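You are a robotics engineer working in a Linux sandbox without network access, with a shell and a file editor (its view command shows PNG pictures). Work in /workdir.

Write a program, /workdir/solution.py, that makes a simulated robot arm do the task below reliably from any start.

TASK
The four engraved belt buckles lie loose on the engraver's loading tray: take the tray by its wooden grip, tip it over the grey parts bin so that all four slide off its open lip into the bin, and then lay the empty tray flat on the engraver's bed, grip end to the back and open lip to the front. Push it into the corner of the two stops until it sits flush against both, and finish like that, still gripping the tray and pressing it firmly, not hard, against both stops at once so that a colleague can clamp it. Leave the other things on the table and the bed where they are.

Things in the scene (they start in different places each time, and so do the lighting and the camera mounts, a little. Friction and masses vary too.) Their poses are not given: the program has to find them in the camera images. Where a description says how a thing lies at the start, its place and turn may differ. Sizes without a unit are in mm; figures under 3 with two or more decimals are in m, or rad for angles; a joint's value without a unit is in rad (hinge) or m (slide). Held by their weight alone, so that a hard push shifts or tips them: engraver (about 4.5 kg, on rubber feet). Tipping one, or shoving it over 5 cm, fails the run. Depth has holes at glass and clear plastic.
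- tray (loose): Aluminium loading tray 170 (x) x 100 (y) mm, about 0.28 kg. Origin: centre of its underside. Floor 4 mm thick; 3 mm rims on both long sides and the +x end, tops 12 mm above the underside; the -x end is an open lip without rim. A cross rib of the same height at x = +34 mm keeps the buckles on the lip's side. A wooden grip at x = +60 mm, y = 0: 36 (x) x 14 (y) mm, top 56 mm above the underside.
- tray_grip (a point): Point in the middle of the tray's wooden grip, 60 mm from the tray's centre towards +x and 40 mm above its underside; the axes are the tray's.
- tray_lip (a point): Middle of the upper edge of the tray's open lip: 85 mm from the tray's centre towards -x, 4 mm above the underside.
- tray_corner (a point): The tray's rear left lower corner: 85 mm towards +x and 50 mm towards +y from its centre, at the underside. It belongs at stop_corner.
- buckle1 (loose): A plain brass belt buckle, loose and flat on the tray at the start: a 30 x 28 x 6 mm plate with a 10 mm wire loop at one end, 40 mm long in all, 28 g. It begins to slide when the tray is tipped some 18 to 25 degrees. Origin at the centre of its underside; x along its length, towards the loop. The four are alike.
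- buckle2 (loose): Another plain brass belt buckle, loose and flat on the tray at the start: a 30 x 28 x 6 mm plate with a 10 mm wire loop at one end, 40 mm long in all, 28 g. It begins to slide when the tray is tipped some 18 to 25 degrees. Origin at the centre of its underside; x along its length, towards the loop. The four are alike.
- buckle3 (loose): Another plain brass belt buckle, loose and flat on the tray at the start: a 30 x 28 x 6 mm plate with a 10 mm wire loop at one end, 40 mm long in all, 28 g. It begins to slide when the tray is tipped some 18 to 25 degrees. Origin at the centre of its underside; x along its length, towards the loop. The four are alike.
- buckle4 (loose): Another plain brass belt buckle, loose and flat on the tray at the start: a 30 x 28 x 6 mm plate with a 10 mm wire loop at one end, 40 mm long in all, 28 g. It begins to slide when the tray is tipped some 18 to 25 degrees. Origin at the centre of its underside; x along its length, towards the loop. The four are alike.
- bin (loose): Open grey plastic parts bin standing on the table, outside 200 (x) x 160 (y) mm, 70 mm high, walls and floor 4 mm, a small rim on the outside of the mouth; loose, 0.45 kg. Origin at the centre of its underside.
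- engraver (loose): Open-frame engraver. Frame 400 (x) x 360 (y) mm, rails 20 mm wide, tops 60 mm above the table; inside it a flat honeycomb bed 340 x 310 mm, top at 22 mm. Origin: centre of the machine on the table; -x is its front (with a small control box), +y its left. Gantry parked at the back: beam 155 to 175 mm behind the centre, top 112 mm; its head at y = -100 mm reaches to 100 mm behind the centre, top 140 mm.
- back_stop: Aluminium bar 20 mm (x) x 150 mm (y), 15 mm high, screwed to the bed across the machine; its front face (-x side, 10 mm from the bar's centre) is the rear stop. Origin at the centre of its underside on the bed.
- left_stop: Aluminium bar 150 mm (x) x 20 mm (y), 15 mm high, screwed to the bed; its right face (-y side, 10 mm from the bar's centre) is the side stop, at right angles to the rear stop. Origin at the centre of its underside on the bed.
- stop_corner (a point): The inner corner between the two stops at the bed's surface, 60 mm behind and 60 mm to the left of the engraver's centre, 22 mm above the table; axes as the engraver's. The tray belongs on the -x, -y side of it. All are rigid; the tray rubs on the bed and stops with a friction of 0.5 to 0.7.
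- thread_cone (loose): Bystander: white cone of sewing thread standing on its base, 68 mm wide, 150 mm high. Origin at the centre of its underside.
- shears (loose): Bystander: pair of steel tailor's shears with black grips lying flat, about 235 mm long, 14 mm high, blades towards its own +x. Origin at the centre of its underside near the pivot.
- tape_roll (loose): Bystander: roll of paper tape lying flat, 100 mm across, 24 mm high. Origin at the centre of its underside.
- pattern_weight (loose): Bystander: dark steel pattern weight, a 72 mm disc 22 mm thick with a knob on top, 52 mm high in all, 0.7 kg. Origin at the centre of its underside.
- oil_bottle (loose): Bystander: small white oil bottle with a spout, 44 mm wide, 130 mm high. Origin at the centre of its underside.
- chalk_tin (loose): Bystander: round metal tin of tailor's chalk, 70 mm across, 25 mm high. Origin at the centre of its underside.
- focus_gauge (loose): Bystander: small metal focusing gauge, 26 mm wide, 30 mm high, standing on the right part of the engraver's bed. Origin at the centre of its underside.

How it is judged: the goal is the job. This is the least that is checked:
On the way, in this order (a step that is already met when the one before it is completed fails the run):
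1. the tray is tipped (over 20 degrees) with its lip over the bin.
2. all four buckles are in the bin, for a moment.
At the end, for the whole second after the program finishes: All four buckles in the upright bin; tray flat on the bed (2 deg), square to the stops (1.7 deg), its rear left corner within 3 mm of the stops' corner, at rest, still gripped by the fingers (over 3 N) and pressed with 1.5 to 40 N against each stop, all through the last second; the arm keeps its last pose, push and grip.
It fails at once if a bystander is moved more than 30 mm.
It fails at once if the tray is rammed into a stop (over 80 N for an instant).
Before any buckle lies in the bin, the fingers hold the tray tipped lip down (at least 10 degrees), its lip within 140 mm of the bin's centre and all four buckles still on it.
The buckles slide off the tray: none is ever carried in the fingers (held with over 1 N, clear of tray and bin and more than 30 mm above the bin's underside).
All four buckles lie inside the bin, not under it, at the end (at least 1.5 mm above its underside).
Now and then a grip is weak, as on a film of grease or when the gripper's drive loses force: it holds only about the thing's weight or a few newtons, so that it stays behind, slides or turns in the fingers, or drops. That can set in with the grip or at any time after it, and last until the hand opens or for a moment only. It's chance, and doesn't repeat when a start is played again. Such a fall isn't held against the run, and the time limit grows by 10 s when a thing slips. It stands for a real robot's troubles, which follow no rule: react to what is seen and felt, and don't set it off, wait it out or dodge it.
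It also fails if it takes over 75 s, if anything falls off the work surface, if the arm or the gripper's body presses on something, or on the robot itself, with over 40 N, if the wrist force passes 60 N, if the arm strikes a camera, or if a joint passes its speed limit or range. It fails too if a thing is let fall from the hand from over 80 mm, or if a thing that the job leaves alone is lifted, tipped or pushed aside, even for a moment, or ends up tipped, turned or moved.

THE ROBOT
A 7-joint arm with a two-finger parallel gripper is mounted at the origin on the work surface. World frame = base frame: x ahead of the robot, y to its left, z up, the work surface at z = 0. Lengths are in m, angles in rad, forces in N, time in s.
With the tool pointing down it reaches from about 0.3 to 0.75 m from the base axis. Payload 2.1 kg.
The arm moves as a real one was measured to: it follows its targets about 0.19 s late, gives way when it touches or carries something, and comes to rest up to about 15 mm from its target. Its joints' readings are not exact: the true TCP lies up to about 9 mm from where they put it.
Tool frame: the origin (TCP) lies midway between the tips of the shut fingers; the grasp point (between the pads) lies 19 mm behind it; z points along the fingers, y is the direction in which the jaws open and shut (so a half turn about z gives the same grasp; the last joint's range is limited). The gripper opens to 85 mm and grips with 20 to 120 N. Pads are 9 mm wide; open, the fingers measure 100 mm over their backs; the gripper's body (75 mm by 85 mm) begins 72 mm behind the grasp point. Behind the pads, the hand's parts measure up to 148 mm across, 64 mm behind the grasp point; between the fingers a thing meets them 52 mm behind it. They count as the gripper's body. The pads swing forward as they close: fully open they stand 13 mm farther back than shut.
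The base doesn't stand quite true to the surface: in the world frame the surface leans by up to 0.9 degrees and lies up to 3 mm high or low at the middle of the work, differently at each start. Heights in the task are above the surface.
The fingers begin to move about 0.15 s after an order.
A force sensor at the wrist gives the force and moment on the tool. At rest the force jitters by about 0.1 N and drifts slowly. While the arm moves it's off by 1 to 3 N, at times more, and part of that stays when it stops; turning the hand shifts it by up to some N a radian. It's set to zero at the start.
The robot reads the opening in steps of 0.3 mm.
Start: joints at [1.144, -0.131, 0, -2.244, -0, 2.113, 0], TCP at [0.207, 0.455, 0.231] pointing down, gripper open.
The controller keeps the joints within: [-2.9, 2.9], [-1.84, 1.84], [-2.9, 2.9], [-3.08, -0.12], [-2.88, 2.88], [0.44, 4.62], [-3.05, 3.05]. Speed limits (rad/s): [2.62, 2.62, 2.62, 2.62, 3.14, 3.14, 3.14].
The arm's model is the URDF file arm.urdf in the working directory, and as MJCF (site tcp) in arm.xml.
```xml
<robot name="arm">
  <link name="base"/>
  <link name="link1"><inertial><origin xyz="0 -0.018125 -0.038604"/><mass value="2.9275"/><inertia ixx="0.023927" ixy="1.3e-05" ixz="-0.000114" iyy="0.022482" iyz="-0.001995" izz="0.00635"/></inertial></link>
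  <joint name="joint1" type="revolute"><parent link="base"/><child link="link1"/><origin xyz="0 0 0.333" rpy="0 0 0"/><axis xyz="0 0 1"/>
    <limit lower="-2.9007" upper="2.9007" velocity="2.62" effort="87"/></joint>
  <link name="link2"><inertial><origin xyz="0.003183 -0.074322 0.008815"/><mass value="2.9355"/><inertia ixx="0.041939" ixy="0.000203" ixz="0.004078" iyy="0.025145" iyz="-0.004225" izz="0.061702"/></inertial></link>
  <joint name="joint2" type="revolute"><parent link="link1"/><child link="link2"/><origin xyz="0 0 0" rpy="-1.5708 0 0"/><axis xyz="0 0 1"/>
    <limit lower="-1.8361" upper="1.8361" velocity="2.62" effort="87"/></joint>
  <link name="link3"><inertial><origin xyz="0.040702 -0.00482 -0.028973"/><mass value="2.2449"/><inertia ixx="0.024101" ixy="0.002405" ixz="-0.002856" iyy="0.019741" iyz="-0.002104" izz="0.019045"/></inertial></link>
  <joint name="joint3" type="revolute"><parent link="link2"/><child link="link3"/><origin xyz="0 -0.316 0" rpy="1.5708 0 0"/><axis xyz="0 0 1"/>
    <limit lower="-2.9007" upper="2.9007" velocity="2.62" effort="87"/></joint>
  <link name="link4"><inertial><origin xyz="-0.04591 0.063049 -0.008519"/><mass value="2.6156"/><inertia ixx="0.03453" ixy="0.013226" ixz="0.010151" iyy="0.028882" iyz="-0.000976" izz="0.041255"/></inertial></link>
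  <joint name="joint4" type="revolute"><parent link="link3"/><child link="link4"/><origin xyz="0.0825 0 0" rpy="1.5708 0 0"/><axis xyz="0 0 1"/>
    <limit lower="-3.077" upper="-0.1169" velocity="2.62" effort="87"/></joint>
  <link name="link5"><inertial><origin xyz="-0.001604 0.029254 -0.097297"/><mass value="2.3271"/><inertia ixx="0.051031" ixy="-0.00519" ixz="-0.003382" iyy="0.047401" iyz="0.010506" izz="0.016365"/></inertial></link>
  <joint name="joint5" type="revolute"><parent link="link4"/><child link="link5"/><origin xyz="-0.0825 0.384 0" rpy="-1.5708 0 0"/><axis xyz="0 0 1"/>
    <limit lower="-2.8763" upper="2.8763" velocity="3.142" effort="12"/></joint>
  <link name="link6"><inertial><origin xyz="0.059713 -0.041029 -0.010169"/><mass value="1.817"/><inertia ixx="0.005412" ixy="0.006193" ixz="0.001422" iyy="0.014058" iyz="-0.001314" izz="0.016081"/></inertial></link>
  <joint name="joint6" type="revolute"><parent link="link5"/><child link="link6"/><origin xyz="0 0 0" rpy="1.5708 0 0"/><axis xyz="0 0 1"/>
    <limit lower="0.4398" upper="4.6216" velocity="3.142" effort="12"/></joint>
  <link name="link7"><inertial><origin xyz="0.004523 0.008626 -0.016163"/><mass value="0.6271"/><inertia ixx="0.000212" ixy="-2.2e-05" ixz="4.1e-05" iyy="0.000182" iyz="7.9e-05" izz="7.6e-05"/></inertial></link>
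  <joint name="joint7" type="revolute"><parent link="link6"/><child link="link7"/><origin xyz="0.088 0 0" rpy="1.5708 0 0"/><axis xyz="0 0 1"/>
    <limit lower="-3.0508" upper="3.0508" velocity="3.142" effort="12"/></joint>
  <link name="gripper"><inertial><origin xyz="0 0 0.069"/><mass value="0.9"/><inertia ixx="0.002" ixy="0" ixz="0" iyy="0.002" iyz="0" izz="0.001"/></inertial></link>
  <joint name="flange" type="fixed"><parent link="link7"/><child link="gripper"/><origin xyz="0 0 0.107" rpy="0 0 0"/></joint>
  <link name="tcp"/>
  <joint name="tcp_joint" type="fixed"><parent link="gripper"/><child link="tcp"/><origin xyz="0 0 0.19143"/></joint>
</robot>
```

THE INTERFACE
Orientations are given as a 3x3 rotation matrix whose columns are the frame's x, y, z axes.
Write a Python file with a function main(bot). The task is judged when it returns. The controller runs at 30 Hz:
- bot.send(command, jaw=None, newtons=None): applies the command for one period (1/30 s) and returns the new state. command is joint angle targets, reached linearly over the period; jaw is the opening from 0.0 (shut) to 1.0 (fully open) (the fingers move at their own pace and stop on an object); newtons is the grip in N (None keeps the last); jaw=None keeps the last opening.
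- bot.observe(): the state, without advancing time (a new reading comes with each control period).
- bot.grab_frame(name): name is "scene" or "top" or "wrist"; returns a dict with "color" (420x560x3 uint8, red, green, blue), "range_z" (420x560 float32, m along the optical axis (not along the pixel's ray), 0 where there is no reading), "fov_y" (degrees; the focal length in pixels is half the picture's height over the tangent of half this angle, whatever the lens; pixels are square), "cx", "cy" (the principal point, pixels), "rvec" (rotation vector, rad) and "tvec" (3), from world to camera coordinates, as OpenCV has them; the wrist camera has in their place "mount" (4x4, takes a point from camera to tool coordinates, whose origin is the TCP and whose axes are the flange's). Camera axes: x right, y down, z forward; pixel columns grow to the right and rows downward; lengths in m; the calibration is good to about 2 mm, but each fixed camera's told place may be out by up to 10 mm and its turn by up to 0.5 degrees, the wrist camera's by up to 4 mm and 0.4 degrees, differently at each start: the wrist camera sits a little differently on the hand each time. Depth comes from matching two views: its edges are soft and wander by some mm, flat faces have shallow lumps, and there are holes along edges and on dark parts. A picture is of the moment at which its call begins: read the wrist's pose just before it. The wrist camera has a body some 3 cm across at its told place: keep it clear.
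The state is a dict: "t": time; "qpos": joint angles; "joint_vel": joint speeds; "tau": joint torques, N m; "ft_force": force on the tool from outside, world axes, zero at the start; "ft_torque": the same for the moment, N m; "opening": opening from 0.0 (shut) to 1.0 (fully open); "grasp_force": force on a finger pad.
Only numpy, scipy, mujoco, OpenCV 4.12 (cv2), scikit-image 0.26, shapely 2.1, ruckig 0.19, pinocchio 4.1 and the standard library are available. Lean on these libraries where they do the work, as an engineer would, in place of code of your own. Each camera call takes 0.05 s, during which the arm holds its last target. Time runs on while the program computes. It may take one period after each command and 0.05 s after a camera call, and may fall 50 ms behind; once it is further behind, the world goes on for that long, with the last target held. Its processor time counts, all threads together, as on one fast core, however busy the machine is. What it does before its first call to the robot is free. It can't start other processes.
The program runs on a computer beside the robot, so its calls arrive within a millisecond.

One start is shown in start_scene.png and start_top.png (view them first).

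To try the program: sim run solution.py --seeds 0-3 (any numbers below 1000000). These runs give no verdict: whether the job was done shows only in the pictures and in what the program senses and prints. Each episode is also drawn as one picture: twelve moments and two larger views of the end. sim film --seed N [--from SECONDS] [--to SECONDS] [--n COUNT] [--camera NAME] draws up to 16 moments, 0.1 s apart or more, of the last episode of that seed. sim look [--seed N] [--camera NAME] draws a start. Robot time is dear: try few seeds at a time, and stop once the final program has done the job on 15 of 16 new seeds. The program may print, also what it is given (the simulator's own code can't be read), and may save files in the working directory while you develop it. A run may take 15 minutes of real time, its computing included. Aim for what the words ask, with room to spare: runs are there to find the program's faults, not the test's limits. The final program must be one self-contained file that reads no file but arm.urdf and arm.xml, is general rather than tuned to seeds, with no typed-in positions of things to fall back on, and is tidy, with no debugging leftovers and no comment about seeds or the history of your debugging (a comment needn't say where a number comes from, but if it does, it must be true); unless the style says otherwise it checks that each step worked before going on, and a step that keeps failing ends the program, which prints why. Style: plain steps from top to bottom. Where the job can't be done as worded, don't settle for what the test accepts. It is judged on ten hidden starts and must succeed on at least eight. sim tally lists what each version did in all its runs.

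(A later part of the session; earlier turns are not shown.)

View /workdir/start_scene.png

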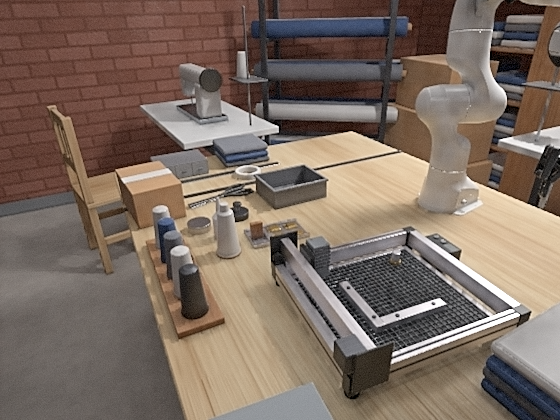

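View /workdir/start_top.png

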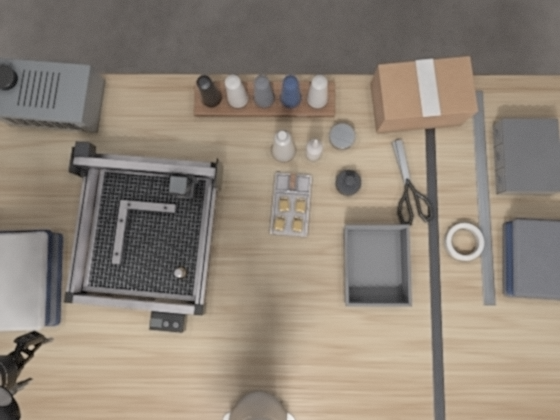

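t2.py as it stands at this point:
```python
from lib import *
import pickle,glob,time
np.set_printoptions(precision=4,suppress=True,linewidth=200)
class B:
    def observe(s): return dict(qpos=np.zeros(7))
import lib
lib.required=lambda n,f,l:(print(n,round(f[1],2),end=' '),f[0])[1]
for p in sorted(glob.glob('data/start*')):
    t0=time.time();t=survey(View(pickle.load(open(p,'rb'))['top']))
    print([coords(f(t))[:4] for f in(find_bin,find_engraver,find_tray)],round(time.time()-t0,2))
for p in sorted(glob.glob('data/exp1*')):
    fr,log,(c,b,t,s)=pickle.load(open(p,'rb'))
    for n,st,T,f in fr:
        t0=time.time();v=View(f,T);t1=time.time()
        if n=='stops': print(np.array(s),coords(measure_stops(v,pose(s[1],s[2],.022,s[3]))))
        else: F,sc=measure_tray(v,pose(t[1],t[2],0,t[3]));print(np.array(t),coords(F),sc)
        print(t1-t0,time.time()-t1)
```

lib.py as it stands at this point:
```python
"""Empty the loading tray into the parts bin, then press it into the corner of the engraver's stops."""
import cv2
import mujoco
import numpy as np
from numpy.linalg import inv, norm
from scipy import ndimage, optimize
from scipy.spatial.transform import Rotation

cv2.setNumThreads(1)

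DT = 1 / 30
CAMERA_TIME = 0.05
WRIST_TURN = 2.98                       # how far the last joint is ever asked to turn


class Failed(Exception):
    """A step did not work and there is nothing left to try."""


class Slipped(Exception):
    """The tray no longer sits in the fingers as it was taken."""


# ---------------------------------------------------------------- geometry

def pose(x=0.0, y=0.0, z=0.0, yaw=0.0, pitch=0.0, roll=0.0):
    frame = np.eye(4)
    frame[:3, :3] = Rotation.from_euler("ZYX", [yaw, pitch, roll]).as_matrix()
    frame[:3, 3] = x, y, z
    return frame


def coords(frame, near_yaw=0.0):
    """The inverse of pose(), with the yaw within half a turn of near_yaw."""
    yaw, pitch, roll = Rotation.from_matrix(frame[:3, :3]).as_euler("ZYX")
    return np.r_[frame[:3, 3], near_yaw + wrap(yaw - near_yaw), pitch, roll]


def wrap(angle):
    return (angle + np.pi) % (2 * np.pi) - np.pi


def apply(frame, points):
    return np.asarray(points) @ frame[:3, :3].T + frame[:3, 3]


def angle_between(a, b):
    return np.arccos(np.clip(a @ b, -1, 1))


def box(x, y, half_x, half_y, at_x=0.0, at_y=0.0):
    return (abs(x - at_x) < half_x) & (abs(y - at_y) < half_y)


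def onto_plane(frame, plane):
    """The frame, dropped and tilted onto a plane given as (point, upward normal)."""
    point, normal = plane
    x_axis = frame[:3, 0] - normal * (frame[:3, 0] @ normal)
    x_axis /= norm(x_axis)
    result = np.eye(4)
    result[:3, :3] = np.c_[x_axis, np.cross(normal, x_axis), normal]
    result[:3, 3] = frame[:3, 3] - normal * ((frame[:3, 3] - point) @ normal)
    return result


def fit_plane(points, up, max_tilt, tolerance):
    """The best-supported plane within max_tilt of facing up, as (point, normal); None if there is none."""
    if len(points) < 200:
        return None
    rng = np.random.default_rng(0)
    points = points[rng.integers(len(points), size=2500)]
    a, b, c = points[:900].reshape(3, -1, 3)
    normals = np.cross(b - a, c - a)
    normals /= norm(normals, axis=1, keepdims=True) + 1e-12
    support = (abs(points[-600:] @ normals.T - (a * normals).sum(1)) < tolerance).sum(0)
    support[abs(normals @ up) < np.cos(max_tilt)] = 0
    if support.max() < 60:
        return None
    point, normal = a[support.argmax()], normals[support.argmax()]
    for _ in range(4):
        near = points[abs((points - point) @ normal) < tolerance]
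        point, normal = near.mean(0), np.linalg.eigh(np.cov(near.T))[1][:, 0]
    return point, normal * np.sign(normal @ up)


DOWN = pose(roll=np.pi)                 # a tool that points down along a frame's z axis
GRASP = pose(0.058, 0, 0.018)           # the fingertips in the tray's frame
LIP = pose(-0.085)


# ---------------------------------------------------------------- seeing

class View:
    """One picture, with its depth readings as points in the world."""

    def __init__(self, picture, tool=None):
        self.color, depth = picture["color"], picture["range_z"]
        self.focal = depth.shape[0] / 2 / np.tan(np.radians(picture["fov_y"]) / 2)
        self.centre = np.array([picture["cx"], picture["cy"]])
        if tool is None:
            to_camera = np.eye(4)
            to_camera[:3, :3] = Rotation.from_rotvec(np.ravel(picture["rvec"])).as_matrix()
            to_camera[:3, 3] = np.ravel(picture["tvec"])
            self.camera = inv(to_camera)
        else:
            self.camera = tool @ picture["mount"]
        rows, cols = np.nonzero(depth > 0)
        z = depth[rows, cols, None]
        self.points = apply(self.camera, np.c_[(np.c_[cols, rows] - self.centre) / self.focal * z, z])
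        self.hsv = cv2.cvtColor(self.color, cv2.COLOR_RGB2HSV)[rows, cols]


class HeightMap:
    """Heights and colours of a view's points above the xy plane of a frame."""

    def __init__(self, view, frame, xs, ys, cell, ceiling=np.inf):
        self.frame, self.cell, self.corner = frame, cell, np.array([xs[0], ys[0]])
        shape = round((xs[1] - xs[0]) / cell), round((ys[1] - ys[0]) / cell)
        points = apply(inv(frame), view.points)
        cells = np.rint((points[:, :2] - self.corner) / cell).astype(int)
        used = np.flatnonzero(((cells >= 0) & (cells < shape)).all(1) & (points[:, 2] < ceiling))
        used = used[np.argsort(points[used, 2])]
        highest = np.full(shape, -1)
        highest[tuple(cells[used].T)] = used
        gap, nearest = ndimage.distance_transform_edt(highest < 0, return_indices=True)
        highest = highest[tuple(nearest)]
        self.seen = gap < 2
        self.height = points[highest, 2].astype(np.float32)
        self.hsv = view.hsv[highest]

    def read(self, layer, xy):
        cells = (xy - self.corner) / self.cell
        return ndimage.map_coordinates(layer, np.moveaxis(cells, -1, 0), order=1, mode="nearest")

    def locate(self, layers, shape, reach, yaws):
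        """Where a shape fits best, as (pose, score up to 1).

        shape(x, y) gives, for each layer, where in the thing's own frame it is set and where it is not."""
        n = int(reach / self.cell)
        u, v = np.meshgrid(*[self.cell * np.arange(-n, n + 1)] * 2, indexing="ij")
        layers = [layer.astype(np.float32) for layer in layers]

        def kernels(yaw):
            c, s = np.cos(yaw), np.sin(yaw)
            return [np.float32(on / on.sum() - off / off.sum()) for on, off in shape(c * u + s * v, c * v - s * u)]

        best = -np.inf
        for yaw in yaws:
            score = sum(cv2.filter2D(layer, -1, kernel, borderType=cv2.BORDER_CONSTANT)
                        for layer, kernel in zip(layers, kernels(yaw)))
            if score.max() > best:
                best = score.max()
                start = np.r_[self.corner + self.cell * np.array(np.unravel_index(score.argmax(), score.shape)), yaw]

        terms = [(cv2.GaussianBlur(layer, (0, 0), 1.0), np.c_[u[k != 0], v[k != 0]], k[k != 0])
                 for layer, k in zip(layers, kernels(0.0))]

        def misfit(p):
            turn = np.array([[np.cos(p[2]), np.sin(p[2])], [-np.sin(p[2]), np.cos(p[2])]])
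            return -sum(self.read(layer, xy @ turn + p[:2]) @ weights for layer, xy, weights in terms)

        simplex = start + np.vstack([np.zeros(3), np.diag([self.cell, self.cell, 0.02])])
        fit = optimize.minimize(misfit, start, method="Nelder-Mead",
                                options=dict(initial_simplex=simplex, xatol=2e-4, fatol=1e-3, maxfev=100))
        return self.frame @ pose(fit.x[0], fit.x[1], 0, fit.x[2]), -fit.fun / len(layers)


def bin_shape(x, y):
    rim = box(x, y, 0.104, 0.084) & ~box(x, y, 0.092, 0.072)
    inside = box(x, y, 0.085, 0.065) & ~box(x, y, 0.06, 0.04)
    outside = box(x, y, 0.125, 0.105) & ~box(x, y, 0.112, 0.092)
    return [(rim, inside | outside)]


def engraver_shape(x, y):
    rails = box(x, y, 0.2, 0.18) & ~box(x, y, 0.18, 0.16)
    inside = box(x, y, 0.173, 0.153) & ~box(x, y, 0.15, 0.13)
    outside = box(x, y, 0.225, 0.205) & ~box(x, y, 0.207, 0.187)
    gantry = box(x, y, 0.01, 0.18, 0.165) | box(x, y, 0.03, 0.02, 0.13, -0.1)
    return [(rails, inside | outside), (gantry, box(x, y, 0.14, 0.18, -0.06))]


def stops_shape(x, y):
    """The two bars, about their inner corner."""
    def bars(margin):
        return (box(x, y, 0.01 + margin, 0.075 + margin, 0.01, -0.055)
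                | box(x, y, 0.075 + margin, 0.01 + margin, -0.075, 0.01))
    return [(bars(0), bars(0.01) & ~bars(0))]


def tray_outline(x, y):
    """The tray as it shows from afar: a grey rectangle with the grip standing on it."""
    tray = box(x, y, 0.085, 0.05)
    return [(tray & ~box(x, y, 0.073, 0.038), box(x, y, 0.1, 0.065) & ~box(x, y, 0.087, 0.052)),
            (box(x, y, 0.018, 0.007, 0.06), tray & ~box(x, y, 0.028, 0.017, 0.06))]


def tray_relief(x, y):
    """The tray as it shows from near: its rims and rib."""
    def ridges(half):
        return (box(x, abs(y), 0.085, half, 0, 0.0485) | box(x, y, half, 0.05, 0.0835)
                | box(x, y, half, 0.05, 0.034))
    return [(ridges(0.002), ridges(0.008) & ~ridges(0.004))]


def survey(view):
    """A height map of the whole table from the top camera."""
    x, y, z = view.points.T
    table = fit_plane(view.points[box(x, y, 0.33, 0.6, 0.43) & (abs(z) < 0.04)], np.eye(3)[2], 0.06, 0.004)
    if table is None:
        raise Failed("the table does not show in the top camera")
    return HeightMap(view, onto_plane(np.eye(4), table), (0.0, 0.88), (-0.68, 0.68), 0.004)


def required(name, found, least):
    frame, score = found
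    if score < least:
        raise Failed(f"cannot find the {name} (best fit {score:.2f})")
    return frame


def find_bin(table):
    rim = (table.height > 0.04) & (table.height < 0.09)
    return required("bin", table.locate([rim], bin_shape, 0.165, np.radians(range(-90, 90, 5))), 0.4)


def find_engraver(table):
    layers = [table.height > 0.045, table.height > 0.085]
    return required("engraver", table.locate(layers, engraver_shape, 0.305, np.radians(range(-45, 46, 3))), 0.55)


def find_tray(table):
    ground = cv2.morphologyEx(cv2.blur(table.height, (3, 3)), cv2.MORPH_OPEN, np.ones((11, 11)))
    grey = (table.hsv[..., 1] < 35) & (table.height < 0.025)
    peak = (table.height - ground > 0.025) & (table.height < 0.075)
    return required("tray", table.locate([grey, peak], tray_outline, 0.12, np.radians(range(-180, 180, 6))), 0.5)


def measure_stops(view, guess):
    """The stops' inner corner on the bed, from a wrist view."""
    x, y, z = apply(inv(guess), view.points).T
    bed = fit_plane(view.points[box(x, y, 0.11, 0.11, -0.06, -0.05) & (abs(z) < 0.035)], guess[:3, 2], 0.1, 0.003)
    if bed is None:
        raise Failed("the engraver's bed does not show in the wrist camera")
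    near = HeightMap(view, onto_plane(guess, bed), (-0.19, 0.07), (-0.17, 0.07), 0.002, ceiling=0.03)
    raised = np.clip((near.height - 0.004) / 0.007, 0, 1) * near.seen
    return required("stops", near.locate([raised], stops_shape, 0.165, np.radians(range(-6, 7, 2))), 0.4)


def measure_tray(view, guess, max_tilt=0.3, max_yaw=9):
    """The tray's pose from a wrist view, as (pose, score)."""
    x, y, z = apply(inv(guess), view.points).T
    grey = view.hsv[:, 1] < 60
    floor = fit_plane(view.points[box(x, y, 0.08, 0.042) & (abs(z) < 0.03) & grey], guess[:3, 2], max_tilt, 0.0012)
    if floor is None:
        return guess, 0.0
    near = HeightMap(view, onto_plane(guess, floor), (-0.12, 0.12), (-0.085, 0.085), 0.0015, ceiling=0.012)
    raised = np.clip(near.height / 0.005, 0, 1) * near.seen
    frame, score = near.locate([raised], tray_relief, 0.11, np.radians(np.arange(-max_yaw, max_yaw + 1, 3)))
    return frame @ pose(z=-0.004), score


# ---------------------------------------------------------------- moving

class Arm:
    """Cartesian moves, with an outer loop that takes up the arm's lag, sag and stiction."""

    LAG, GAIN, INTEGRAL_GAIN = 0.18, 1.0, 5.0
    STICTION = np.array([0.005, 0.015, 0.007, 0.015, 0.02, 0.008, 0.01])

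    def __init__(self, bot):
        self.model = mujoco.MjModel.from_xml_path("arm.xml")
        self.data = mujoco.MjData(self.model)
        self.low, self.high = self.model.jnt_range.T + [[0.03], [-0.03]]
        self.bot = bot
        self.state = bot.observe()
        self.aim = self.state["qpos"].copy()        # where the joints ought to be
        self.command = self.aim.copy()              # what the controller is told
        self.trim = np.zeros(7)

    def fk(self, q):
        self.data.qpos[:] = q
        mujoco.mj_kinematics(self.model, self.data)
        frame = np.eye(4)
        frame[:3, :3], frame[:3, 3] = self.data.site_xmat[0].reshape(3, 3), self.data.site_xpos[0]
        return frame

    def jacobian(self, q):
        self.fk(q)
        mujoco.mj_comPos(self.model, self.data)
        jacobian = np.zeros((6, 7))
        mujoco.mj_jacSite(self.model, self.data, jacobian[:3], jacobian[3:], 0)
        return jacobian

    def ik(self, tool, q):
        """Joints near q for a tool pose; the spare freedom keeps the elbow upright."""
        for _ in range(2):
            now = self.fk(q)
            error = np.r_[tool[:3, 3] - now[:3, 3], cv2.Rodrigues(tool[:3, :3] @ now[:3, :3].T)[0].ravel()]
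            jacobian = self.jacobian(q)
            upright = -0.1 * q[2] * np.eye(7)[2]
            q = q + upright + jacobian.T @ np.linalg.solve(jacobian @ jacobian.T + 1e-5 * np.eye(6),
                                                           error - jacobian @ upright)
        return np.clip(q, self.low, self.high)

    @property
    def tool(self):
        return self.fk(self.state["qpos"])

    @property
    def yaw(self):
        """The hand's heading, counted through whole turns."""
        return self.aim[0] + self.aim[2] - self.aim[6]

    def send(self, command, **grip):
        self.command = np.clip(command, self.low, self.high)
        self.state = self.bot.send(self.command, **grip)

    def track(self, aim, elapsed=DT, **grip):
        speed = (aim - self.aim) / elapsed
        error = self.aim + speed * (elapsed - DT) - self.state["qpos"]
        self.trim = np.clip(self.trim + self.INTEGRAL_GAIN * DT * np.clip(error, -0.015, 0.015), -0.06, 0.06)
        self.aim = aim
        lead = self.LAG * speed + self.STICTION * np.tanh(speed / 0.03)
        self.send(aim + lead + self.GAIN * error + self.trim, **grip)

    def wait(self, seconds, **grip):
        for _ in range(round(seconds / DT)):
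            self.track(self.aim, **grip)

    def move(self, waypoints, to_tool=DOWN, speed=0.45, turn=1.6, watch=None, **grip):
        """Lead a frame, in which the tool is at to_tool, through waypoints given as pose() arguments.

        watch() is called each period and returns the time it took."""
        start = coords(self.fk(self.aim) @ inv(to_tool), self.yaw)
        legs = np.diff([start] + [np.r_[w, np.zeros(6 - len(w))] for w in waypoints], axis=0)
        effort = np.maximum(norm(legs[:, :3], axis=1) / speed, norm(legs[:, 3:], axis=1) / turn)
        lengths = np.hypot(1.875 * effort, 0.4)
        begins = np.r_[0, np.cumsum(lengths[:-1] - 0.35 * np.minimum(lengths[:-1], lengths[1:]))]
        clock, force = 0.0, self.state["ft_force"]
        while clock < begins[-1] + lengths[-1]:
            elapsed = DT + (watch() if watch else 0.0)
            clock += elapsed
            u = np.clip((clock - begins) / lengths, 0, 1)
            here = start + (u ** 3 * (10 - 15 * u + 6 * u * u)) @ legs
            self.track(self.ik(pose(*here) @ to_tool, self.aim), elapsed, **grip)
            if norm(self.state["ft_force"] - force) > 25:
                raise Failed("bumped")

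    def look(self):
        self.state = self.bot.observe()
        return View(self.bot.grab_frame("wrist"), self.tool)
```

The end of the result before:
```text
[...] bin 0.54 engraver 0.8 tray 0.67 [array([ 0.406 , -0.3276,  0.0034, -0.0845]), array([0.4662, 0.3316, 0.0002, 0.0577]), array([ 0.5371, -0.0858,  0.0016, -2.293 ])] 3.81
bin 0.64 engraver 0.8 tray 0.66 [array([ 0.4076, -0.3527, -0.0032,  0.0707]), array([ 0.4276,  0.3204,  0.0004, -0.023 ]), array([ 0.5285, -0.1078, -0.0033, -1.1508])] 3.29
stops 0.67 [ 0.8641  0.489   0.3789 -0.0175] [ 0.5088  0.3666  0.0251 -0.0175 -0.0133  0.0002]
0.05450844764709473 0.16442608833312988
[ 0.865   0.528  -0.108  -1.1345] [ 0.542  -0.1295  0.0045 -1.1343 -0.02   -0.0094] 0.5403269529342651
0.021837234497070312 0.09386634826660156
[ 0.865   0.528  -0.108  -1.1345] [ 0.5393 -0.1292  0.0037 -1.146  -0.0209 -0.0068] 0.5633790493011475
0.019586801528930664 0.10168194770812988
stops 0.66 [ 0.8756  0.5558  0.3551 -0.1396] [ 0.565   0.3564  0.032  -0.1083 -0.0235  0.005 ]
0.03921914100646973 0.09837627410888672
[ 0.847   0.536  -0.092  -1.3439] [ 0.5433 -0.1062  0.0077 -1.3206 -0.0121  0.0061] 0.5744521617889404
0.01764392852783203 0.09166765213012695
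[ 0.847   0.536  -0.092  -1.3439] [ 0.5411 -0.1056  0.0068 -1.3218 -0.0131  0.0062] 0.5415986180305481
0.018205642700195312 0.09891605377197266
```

```bash
cd /workdir; python - <<'E'
s=open('lib.py').read()
s=s.replace("""        def kernels(yaw):""","""        padded = [np.pad(layer, n) for layer in layers]

        def kernels(yaw):""").replace("layers = [layer.astype(np.float32) for layer in layers]\n\n","layers = [layer.astype(np.float32) for layer in layers]\n")
s=s.replace("""sum(cv2.filter2D(layer, -1, kernel, borderType=cv2.BORDER_CONSTANT)
                        for layer, kernel in zip(layers, kernels(yaw)))""","""sum(cv2.matchTemplate(layer, kernel, cv2.TM_CCORR) for layer, kernel in zip(padded, kernels(yaw)))""")
s=s.replace("(-0.68, 0.68), 0.004)","(-0.68, 0.68), 0.004, ceiling=0.2)")
s=s.replace("def __init__(self, picture, tool=None):","def __init__(self, picture, tool=None, stride=1):")
s=s.replace("rows, cols = np.nonzero(depth > 0)","rows, cols = stride * np.array(np.nonzero(depth[::stride, ::stride] > 0))")
s=s.replace("""self.color, depth = picture["color"], picture["range_z"]
        self.focal =""","""depth = picture["range_z"]
        focal =""").replace("self.centre","centre").replace("self.focal","focal").replace("self.camera","camera").replace("self.color",'picture["color"]')
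s=s.replace("""    def look(self):
        self.state = self.bot.observe()
        return View(self.bot.grab_frame("wrist"), self.tool)""","""    def look(self, stride=1):
        self.state = self.bot.observe()
        return View(self.bot.grab_frame("wrist"), self.tool, stride)""")
open('lib.py','w').write(s)
E
OPENBLAS_NUM_THREADS=1 python t2.py | head -4
cat > steps.py <<'E'


# ---------------------------------------------------------------- planning

def outline(x0, x1, half_y):
    corners = np.array([(x0, -half_y), (x1, -half_y), (x1, half_y), (x0, half_y), (x0, -half_y)])
    return np.vstack([np.linspace(a, b, int(norm(b - a) / 0.02) + 1, endpoint=False)
                      for a, b in zip(corners, corners[1:])])


def in_reach(places, nearest=0.32):
    """Whether the hand can hold the tray at these (x, y, yaw)."""
    x, y, yaw = np.moveaxis(places, -1, 0)
    grip = x + 1j * y + GRASP[0, 3] * np.exp(1j * yaw)
    return (abs(grip) > nearest) & (abs(grip) < 0.76) & (abs(np.angle(grip) - yaw) < WRIST_TURN + 0.05)


def clearance(table, places, height):
    """Room around the tray and the hand, for the level tray at each (x, y, yaw) at a height above the table."""
    turn = np.exp(1j * places[..., 2:])
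    centre = (places[..., :1] - table.frame[0, 3]) + 1j * (places[..., 1:2] - table.frame[1, 3])
    room = np.inf
    for edge, level in (outline(-0.085, 0.085, 0.05), height - 0.011), (outline(0.02, 0.1, 0.065), height + 0.07):
        distance = ndimage.distance_transform_edt(table.height < level) * table.cell
        xy = centre + turn * (edge @ [1, 1j])
        i = np.rint((xy.real - table.corner[0]) / table.cell).astype(int).clip(0, distance.shape[0] - 1)
        j = np.rint((xy.imag - table.corner[1]) / table.cell).astype(int).clip(0, distance.shape[1] - 1)
        room = np.minimum(room, distance[i, j].min(-1))
    return room


def plan_carry(table, start, goal, heights):
    """Waypoints for the level tray between two (x, y, yaw), at the lowest height that has a free way."""
    rng = np.random.default_rng(0)
    ends = np.array([start, goal])
    margin = 0.15, 0.12, 0.3
    vias = np.vstack([ends.mean(0), rng.uniform(ends.min(0) - margin, ends.max(0) + margin, (700, 3))])
    vias = vias[in_reach(vias) | (np.arange(len(vias)) == 0)]
    u = np.linspace(0, 1, 24)[:, None, None]
    paths = np.concatenate([start + u * (vias - start), vias + u * (goal - vias)])
    steps = np.diff(paths, axis=0)
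    travel = np.hypot(norm(steps[..., :2], axis=-1), 0.13 * steps[..., 2])
    for height in heights:
        room = clearance(table, paths, height)
        least = np.clip(min(room[0, 0], room[-1, 0]) - 0.004, 0.004, 0.018)
        free = (room.min(0) >= least) & in_reach(paths, 0.3).all(0)
        if free.any():
            cost = (travel * (1 + 400 * np.clip(0.03 - room[1:], 0, None))).sum(0)
            via = vias[np.where(free, cost, np.inf).argmin()]
            return [(x, y, surface(table, x, y) + height, yaw) for x, y, yaw in (start, via, goal)]
    raise Failed("there is no free way to carry the tray")


def surface(table, x, y):
    point, normal = table.frame[:3, 3], table.frame[:3, 2]
    return point[2] - (np.array([x, y]) - point[:2]) @ normal[:2] / normal[2]


def plan_pour(bin_pose, engraver):
    """The tray's yaw for pouring, and how far from the bin's centre its lip is clear of the wall.

    The tray comes over the side that faces the engraver, as squarely as the arm's reach allows."""
    x, y, _, bin_yaw = coords(bin_pose)[:4]
    towards = np.arctan2(engraver[1, 3] - y, engraver[0, 3] - x)
    side = bin_yaw + np.pi / 2 * np.round((towards - bin_yaw) / (np.pi / 2))
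    for skew in np.radians([0, -8, 8, -16, 16, -24, 24, -32, 32]):
        yaw = side + skew
        clear = 0.1 * abs(np.cos(yaw - bin_yaw)) + 0.08 * abs(np.sin(yaw - bin_yaw)) + 0.028
        places = np.array([(x + d * np.cos(yaw), y + d * np.sin(yaw), yaw) for d in (0.085, clear + 0.085)])
        if in_reach(places, 0.335).all() and abs(np.arctan2(y, x) - yaw) < WRIST_TURN - 0.4:
            return yaw, clear
    raise Failed("the bin is out of reach")


# ---------------------------------------------------------------- holding the tray

class Hold:
    """The tray in the fingers: where it sits, and a watch on its staying there."""

    def __init__(self, arm):
        self.arm, self.next_look = arm, 0.0
        self.to_tool = GRASP @ DOWN
        self.measure()

    @property
    def tray(self):
        return self.arm.tool @ inv(self.to_tool)

    @property
    def place(self):
        return coords(self.tray, self.arm.yaw)[[0, 1, 3]]

    def measure(self):
        view = self.arm.look()
        tray, score = measure_tray(view, self.tray, max_yaw=3)
        print("  in hand", np.round(coords(inv(tray) @ self.arm.tool @ DOWN), 4), round(score, 2))
        if score < 0.25:
            raise Slipped("the tray does not show in the hand")
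        self.to_tool = inv(tray) @ self.arm.tool
        return view

    def floor(self):
        """The plane of the tray's floor as it is now, in the frame the tray is thought to have."""
        view = self.arm.look(stride=4)
        points = apply(inv(self.tray), view.points)
        near = (abs(points[:, 1]) < 0.042) & (norm(points - GRASP[:3, 3], axis=1) < 0.125) & (points[:, 2] < 0.02)
        return fit_plane(points[near & (view.hsv[:, 1] < 60)], np.eye(3)[2], 1.45, 0.0015)

    def watch(self):
        state = self.arm.state
        if state["opening"] < 0.08:
            raise Slipped("the fingers are empty")
        if state["t"] < self.next_look:
            return 0.0
        self.next_look = state["t"] + 0.28
        floor = self.floor()
        if floor is None:
            raise Slipped("the tray is out of sight")
        point, normal = floor
        self.last = normal, point
        if normal[2] < np.cos(0.06) or abs(point[2] - 0.004) > 0.005:
            raise Slipped(f"the tray has turned {np.degrees(np.arccos(normal[2])):.0f} degrees in the fingers")
        return CAMERA_TIME

    def move(self, waypoints, about=np.eye(4), **pace):
        self.arm.move(waypoints, inv(about) @ self.to_tool, watch=self.watch, **pace)

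    def wait(self, seconds):
        until = self.arm.state["t"] + seconds
        while self.arm.state["t"] < until:
            self.watch()
            self.arm.track(self.arm.aim)


# ---------------------------------------------------------------- the steps

GRIP_FORCE = 100
JAW_AJAR = 0.45
HOVER = 0.19


def hand_place(frame):
    """pose() arguments for the hand at a frame, with a yaw that the last joint can reach."""
    place = coords(frame)
    bearing = np.arctan2(place[1], place[0])
    place[3] = bearing + np.clip(wrap(place[3] - bearing), -WRIST_TURN, WRIST_TURN)
    return place


def look_at_stops(arm, engraver):
    corner = engraver @ pose(0.06, 0.06, 0.022)
    arm.move([hand_place(corner @ pose(-0.01, -0.04, 0.165))], speed=0.6)
    arm.wait(0.3)
    return measure_stops(arm.look(), corner)


def approach_tray(arm, tray):
    """Bring the open fingers over the grip, measuring the tray on the way down."""
    for above in pose(0.045, 0, HOVER), GRASP @ pose(z=0.065):
        arm.move([hand_place(tray @ above)], speed=0.6, turn=2.0, jaw=JAW_AJAR)
        arm.wait(0.3)
        tray = required("tray with the wrist camera", measure_tray(arm.look(), tray), 0.3)
        print("  tray", np.round(coords(tray), 4))
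    return tray


def grasp(arm, tray):
    arm.move([hand_place(tray @ GRASP)], speed=0.2)
    arm.wait(0.2)
    print("  grasp error", np.round(coords(inv(tray @ GRASP) @ arm.tool @ DOWN), 4))
    for jaw in np.linspace(0.3, 0.1, 12):
        arm.track(arm.aim, jaw=jaw, newtons=GRIP_FORCE)
    arm.wait(0.5, jaw=0.0)
    print("  opening", arm.state["opening"], arm.state["grasp_force"], arm.state["ft_force"])
    if not 0.1 < arm.state["opening"] < 0.25:
        raise Slipped("the fingers did not close on the grip")
    return Hold(arm)


def pour(hold, table, bin_pose, engraver):
    yaw, clear = plan_pour(bin_pose, engraver)

    def lip(out, height, tip=0.0):
        return (*(bin_pose[:3, 3] + (out * np.cos(yaw), out * np.sin(yaw), height)), yaw, -np.radians(tip))

    beside = coords(pose(*lip(clear, 0)) @ inv(LIP), yaw)[[0, 1, 3]]
    route = plan_carry(table, hold.place, beside, (0.025, 0.095, 0.175))
    print("  route", np.round(route, 3))
    hold.move(route[:1], speed=0.15)
    hold.wait(0.1)
    hold.measure()
    hold.move(route[1:], speed=0.3, turn=1.7)
    height = max(0.09, route[-1][2] - bin_pose[2, 3])
    hold.move([lip(clear, height), lip(0.015, height), lip(0.015, 0.072, 14)], LIP, speed=0.35)
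    for tip in 38, 48:
        hold.move([lip(0.015, 0.058, tip)], LIP, turn=0.6)
        hold.wait(0.6)
        if not buckles_on(hold.arm.look(), hold.tray):
            hold.move([lip(0.025, 0.1, 20), lip(0.06, 0.1)], LIP)
            return
    raise Failed("buckles stay on the tray however far it is tipped")


def buckles_on(view, tray):
    x, y, z = apply(inv(tray), view.points).T
    bay = box(x, y, 0.055, 0.044, -0.025) & (abs(z - 0.008) < 0.01)
    share = (bay & (z > 0.0075) & (view.hsv[:, 1] > 70)).sum() / max(bay.sum(), 1)
    print("  buckle share", share)
    return share > 0.02


def carry_to_bed(hold, table, corner):
    over = corner @ pose(-0.085 - 0.012, -0.05 - 0.012)
    hold.move(plan_carry(table, hold.place, coords(over)[[0, 1, 3]], (0.095, 0.175))[1:], speed=0.45)
    hold.measure()
    hold.move([coords(over @ pose(z=0.024))], speed=0.3)
    hold.move([coords(over @ pose(z=0.008))], speed=0.2)
    hold.wait(0.4)
    hold.measure()


def press(hold, corner):
    """Set the tray down, slide it along the side stop to the rear stop, and lean it on both."""
    arm, axes = hold.arm, corner[:3, :3]
    rest = []
    for _ in range(6):
        arm.track(arm.aim)
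        rest.append(np.r_[arm.state["ft_force"], arm.state["ft_torque"]])
    rest = np.mean(rest, axis=0)
    command = arm.command.copy()
    target = coords(inv(corner) @ arm.fk(command) @ inv(hold.to_tool) @ GRASP)

    def push(wanted, done, seconds):
        nonlocal command
        until, streak = arm.state["t"] + seconds, 0
        while arm.state["t"] < until:
            hold.watch()
            force = -(arm.state["ft_force"] - rest[:3]) @ axes
            moment = -(arm.state["ft_torque"] - rest[3:]) @ axes
            tray = coords(inv(corner) @ hold.tray)
            gap = -apply(inv(corner) @ hold.tray, (0.085, 0.05, 0))
            print("   ", round(arm.state["t"], 2), force.round(1), moment.round(2), (gap * 1e3).round(1), np.degrees(tray[3:]).round(2))
            target[:3] += DT * np.clip(0.003 * (wanted - force), -0.02, 0.02)
            target[3] += DT * np.clip(-1.5 * tray[3], -0.05, 0.05)
            target[4:] -= DT * np.clip(2.5 * tray[4:], -0.05, 0.05)
            command = arm.ik(corner @ pose(*target) @ inv(GRASP) @ hold.to_tool, command)
            arm.send(command)
            streak = streak + 1 if done(force, gap) else 0
            if streak >= 4:
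                return True
        return False

    push(np.array([0, 0, -5]), lambda f, g: f[2] < -3, 3)
    push(np.array([0, 8, -4]), lambda f, g: f[1] > 6 and g[1] < 0.005, 4)
    push(np.array([13, 5, -4]), lambda f, g: f[0] > 11 and g[0] < 0.005, 4)
    push(np.array([12, 12, -5]), lambda f, g: False, 2.5)
    for _ in range(20):
        arm.send(command)
    hold.measure()


def main(bot):
    arm = Arm(bot)
    table = survey(View(bot.grab_frame("top")))
    bin_pose, engraver, tray = find_bin(table), find_engraver(table), find_tray(table)
    corner = look_at_stops(arm, engraver)
    seen = approach_tray(arm, tray)
    cells = np.stack(np.indices(table.height.shape), -1) * table.cell + table.corner
    x, y, _ = np.moveaxis(apply(inv(tray) @ table.frame, np.dstack([cells, 0 * table.height])), -1, 0)
    table.height[box(x, y, 0.093, 0.058)] = 0
    shift = pose(*(seen - tray)[:3, 3])
    table.frame, bin_pose = shift @ table.frame, shift @ bin_pose
    try:
        hold = grasp(arm, seen)
        pour(hold, table, bin_pose, engraver)
        carry_to_bed(hold, table, corner)
        press(hold, corner)
    except Slipped as why:
        print("SLIP", arm.state["t"], why)
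        for _ in range(6):
            arm.wait(0.25)
            arm.look()
E
cat > harness.py <<'E'


import pickle as _pk, traceback as _tb
_main = main
class _Bot:
    def __init__(s, b): s.b, s.log, s.fr, s.s = b, [], [], None
    def observe(s): s.s = s.b.observe(); return s.s
    def send(s, q, **k): s.s = s.b.send(q, **k); s.log.append((np.array(q), s.s)); return s.s
    def grab_frame(s, n):
        f = s.b.grab_frame(n); s.fr.append((n, s.s, f)); return f
def main(bot):
    np.set_printoptions(suppress=True, linewidth=200)
    b = _Bot(bot)
    try: _main(b)
    except Exception: print(_tb.format_exc())
    tag = int(abs(b.fr[0][2]["tvec"][0]) * 1e6); print("tag", tag)
    _pk.dump((b.log, b.fr), open(f"data/run_{tag}.pkl", "wb"))
E
cat lib.py steps.py harness.py > dev.py; sim run dev.py --seeds 0
```

```text
bin 0.52 engraver 0.79 tray 0.7 [array([ 0.3418, -0.3567, -0.0027, -0.1245]), array([ 0.4538,  0.3094, -0.0035,  0.0131]), array([ 0.4753, -0.0045, -0.0022,  0.9699])] 0.95
bin 0.58 engraver 0.83 tray 0.71 [array([ 0.3198, -0.3981,  0.0079,  0.0241]), array([ 0.4961,  0.312 ,  0.0043, -0.    ]), array([ 0.592 , -0.0223,  0.0046,  2.333 ])] 0.66
bin 0.64 engraver 0.81 tray 0.66 [array([ 0.3044, -0.3402,  0.0039, -0.1344]), array([ 0.4725,  0.311 ,  0.0121, -0.08  ]), array([0.5566, 0.0053, 0.0088, 0.3322])] 0.53
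bin 0.62 engraver 0.82 tray 0.67 [array([ 0.368 , -0.3485, -0.0045,  0.0546]), array([ 0.5157,  0.2887, -0.0071, -0.1076]), array([ 0.5085, -0.0922, -0.0065,  0.0753])] 0.59
seed 0: ran (4.74 s, 0.45 s of it while the program computed)
  peaks (forces smoothed over 0.04 s; joint_speed as a share of its limit): {'wrist_N': 73.76, 'joint_speed': 0.56}
  printed:
      tray [ 0.5427 -0.1058  0.0073 -1.3361 -0.0133  0.0032]
    Traceback (most recent call last):
      File "/workdir/dev.py", line 648, in main
        try: _main(b)
             ~~~~~^^^
      File "/workdir/dev.py", line 619, in main
        seen = approach_tray(arm, tray)
      File "/workdir/dev.py", line 512, in approach_tray
        arm.move([hand_place(tray @ above)], speed=0.6, turn=2.0, jaw=JAW_AJAR)
        ~~~~~~~~^^^^^^^^^^^^^^^^^^^^^^^^^^^^^^^^^^^^^^^^^^^^^^^^^^^^^^^^^^^^^^^
      File "/workdir/dev.py", line 348, in move
        raise Failed("bumped")
    program.Failed: bumped
    
    tag 88199
seed 0 drawn, picture: /workdir/pics/film_13_0.png
1 run
```

View /workdir/pics/film_13_0.png

```bash
cd /workdir; cat > lg.py <<'E'
from lib import *
import pickle,sys
np.set_printoptions(precision=3,suppress=True,linewidth=220)
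class B:
    def observe(s): return dict(qpos=np.zeros(7))
a=Arm(B())
log,fr=pickle.load(open(f'data/run_{sys.argv[1]}.pkl','rb'))
t0,t1,st=float(sys.argv[2]),float(sys.argv[3]),int(sys.argv[4])
for q,s in [l for l in log if t0<=l[1]['t']<=t1][::st]:
    print(round(s['t'],2),coords(a.fk(s['qpos'])@DOWN),(q-s['qpos']) if len(sys.argv)>5 else '',s['ft_force'].round(1),s['ft_torque'].round(2),round(s['opening'],3),round(s['grasp_force'],1))
E
python lg.py 88199 0 5 3 1
```

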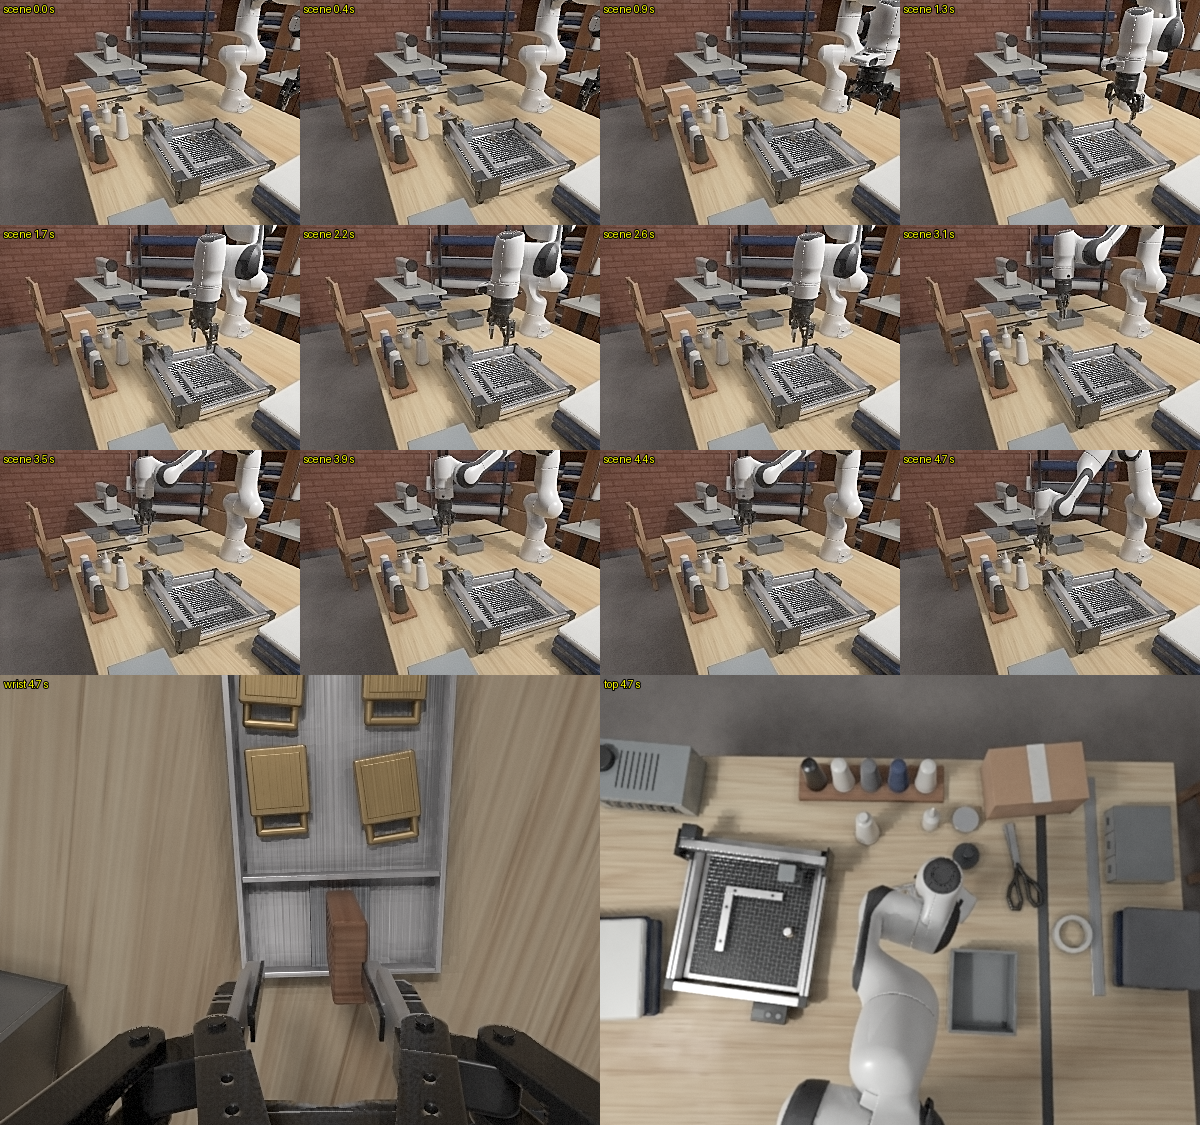

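```text
0.32 [ 0.207  0.455  0.232  1.144 -0.001  0.   ] [-0.     0.    -0.    -0.    -0.     0.     0.001] [-0.  -0.   0.1] [ 0.   -0.01  0.01] 1.001 0.0
0.42 [ 0.207  0.455  0.232  1.144 -0.001  0.   ] [-0.015  0.005 -0.012 -0.    -0.003  0.004  0.024] [-0.4  0.1  0. ] [-0.    0.02 -0.01] 1.001 0.0
0.52 [ 0.21   0.454  0.232  1.133 -0.001  0.   ] [-0.048  0.019 -0.029  0.003 -0.009  0.012  0.061] [-1.5  0.9 -0.3] [0.07 0.13 0.01] 1.001 0.0
0.62 [0.221 0.448 0.231 1.082 0.001 0.002] [-0.088  0.036 -0.039  0.017 -0.015  0.023  0.092] [-3.1  1.6 -0.2] [0.12 0.18 0.  ] 1.001 0.0
0.72 [0.246 0.436 0.228 0.988 0.004 0.004] [-0.116  0.057 -0.04   0.043 -0.017  0.032  0.12 ] [-3.1 -0.1  0.2] [0.09 0.16 0.01] 1.001 0.0
0.82 [ 0.282  0.419  0.224  0.862 -0.001  0.006] [-0.122  0.091 -0.029  0.083 -0.011  0.015  0.157] [-2.9  0.2  0.8] [ 0.06  0.05 -0.  ] 1.001 0.0
0.92 [ 0.324  0.399  0.222  0.715 -0.006  0.008] [-0.114  0.132 -0.012  0.129  0.006 -0.006  0.191] [ 0.3 -1.4 -2.1] [-0.02 -0.05 -0.01] 1.001 0.0
1.02 [ 0.364  0.379  0.219  0.557 -0.005  0.006] [-0.108  0.17   0.001  0.169  0.023 -0.017  0.202] [ 3.  -0.8 -0. ] [-0.08 -0.07 -0.01] 1.001 0.0
1.12 [ 0.401  0.364  0.215  0.401 -0.005  0.002] [-0.11   0.195  0.005  0.203  0.043 -0.039  0.185] [ 0.  -0.2  0.5] [-0.04 -0.07 -0.02] 1.001 0.0
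1.22 [ 0.436  0.353  0.208  0.252 -0.005  0.001] [-0.113  0.196  0.007  0.224  0.056 -0.064  0.151] [ 2.3  0.  -1. ] [ 0.04 -0.06 -0.02] 1.001 0.0
1.32 [0.471 0.341 0.2   0.115 0.002 0.003] [-0.105  0.17   0.026  0.22   0.045 -0.083  0.127] [-0.6 -0.8 -0.9] [ 0.05 -0.11 -0.01] 1.001 0.0
1.42 [0.504 0.328 0.193 0.003 0.012 0.002] [-0.082  0.115  0.047  0.182  0.023 -0.079  0.115] [ 1.9 -1.9 -2.2] [-0.07 -0.2  -0.01] 1.001 0.0
1.52 [ 0.529  0.319  0.191 -0.076  0.015  0.001] [-0.05   0.053  0.059  0.111 -0.003 -0.059  0.1  ] [ 3.9 -1.5 -1.2] [-0.12 -0.27  0.  ] 1.001 0.0
1.62 [ 0.543  0.319  0.193 -0.122  0.014  0.005] [-0.024  0.006  0.053  0.036 -0.031 -0.035  0.065] [ 3.  -1.7  0.2] [-0.1  -0.3  -0.01] 1.001 0.0
1.72 [ 0.545  0.325  0.196 -0.135  0.015  0.01 ] [-0.019 -0.019  0.042 -0.012 -0.049 -0.01   0.029] [ 2.  -1.1  0.4] [-0.05 -0.13 -0.04] 1.001 0.0
1.82 [ 0.542  0.33   0.197 -0.124  0.011  0.007] [-0.034 -0.043  0.034 -0.044 -0.044  0.006  0.006] [ 0.8 -0.9 -0.4] [ 0.02 -0.07 -0.03] 1.001 0.0
1.92 [ 0.541  0.331  0.197 -0.112  0.006  0.001] [-0.018 -0.052 -0.011 -0.054  0.004  0.013 -0.011] [ 1.4 -0.2 -0.1] [ 0.11 -0.07 -0.02] 1.001 0.0
2.02 [ 0.542  0.326  0.198 -0.119  0.006 -0.   ] [-0.009 -0.046 -0.02  -0.049  0.014  0.019 -0.015] [ 1.  -0.8 -0.1] [ 0.03 -0.07 -0.02] 1.001 0.0
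2.12 [ 0.545  0.316  0.201 -0.135  0.003 -0.002] [-0.    -0.036 -0.004 -0.041  0.018  0.026 -0.019] [ 1.1 -2.1  0.6] [-0.05 -0.12 -0.01] 1.001 0.0
2.37 [ 0.546  0.313  0.204 -0.138 -0.001  0.001] [-0.022 -0.028  0.039 -0.048 -0.001  0.034 -0.   ] [ 1.  -1.3 -0.2] [-0.01 -0.1  -0.01] 1.001 0.0
2.47 [ 0.544  0.316  0.203 -0.132  0.001  0.003] [-0.048 -0.067  0.025 -0.098  0.01   0.054  0.026] [ 1.6 -0.7  0.3] [ 0.04 -0.12 -0.03] 0.982 0.0
2.57 [ 0.542  0.315  0.201 -0.142  0.001  0.006] [-0.085 -0.126 -0.026 -0.168  0.027  0.068  0.071] [0.5 1.7 0.2] [ 0.31 -0.01 -0.02] 0.814 0.0
2.67 [ 0.545  0.293  0.198 -0.214 -0.001  0.006] [-0.12  -0.184 -0.056 -0.23   0.037  0.071  0.084] [ 0.5  3.2 -0.8] [ 0.4  -0.03 -0.02] 0.639 0.0
2.77 [ 0.552  0.243  0.197 -0.338 -0.002  0.003] [-0.137 -0.213 -0.053 -0.256  0.034  0.071  0.092] [ 3.9  3.9 -2.5] [ 0.28 -0.15 -0.02] 0.467 0.0
2.87 [ 0.556  0.176  0.199 -0.484 -0.     0.004] [-0.134 -0.198 -0.025 -0.236  0.013  0.069  0.133] [ 3.3 -3.2  0.5] [-0.03 -0.25 -0.01] 0.448 0.0
2.97 [ 0.551  0.109  0.202 -0.635  0.003  0.007] [-0.126 -0.143 -0.001 -0.172 -0.     0.059  0.174] [ 3.2 -3.8  1.5] [-0.26 -0.2  -0.01] 0.448 0.0
3.07 [ 0.54   0.057  0.204 -0.788  0.007  0.011] [-0.138 -0.055  0.004 -0.072 -0.004  0.041  0.168] [ 0.4 -2.9  0.7] [-0.23 -0.08 -0.03] 0.448 0.0
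3.17 [ 0.533  0.014  0.205 -0.936  0.01   0.015] [-0.165  0.033  0.002  0.027  0.004  0.013  0.123] [-1.4 -2.5 -0.9] [-0.04  0.   -0.04] 0.448 0.0
3.27 [ 0.532 -0.031  0.205 -1.076  0.011  0.015] [-0.174  0.111  0.009  0.115  0.019 -0.013  0.074] [ 0.9 -1.9  1.2] [ 0.01 -0.06 -0.03] 0.448 0.0
3.37 [ 0.534 -0.082  0.203 -1.199  0.007  0.014] [-0.137  0.119  0.044  0.132  0.026 -0.033  0.056] [ 0.2 -5.2 -0.1] [-0.17 -0.08 -0.04] 0.448 0.0
3.47 [ 0.539 -0.128  0.201 -1.285  0.002  0.013] [-0.075  0.081  0.078  0.1    0.021 -0.05   0.075] [ 0.4 -7.   0.2] [-0.45 -0.11 -0.02] 0.448 0.0
3.57 [ 0.544 -0.148  0.196 -1.33   0.005  0.005] [-0.03   0.026  0.093  0.051  0.003 -0.047  0.085] [ 0.3 -8.5 -0.3] [-0.52 -0.08  0.01] 0.448 0.0
3.67 [ 0.549 -0.14   0.193 -1.341  0.012 -0.004] [-0.018 -0.024  0.073  0.006 -0.012 -0.027  0.049] [ 0.3 -5.5 -1.1] [-0.31 -0.14 -0.02] 0.448 0.0
3.77 [ 0.554 -0.12   0.194 -1.329  0.016 -0.002] [-0.039 -0.056  0.031 -0.027 -0.02  -0.017 -0.01 ] [ 1.4 -2.2 -0. ] [ 0.01 -0.21 -0.04] 0.448 0.0
3.87 [ 0.557 -0.11   0.198 -1.314  0.015  0.004] [-0.023 -0.05  -0.048 -0.034 -0.008 -0.017 -0.038] [ 1.8  0.3 -0.4] [ 0.18 -0.21 -0.04] 0.448 0.0
3.97 [ 0.554 -0.119  0.203 -1.329  0.013  0.006] [-0.022 -0.031 -0.041 -0.035 -0.011 -0.006 -0.044] [ 0.7 -1.3  0.1] [ 0.03 -0.17 -0.04] 0.448 0.0
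4.07 [ 0.547 -0.139  0.205 -1.349  0.011  0.005] [-0.011 -0.011  0.008 -0.028 -0.014  0.005 -0.024] [ 0.2 -5.   2.1] [-0.24 -0.08 -0.02] 0.448 0.0
4.33 [ 0.54  -0.139  0.198 -1.332  0.019 -0.008] [-0.027  0.025  0.054 -0.018 -0.035  0.042  0.028] [ 0.1 -2.8 -0.3] [-0.09 -0.12 -0.02] 0.448 0.0
4.43 [ 0.541 -0.131  0.195 -1.317  0.019 -0.011] [-0.054  0.127  0.034 -0.065 -0.049  0.21   0.012] [-0.2 -2.1  2.2] [-0.   -0.07 -0.04] 0.448 0.0
4.53 [ 0.546 -0.132  0.177 -1.309  0.003 -0.001] [-0.069  0.25  -0.001 -0.076 -0.044  0.329 -0.009] [1.9 0.9 4.9] [ 0.13 -0.13 -0.05] 0.448 0.0
4.63 [ 0.547 -0.147  0.126 -1.321 -0.017  0.012] [-0.058  0.245 -0.007  0.017 -0.028  0.197 -0.015] [ 3.2 -1.6  2.6] [-0.   -0.25 -0.01] 0.448 0.0
4.73 [ 0.536 -0.166  0.059 -1.347 -0.012 -0.009] [-0.006  0.034  0.009  0.108 -0.012 -0.071 -0.   ] [-11.3   6.1  77.1] [ 4.14 -1.86  0.04] 0.452 61.4
```

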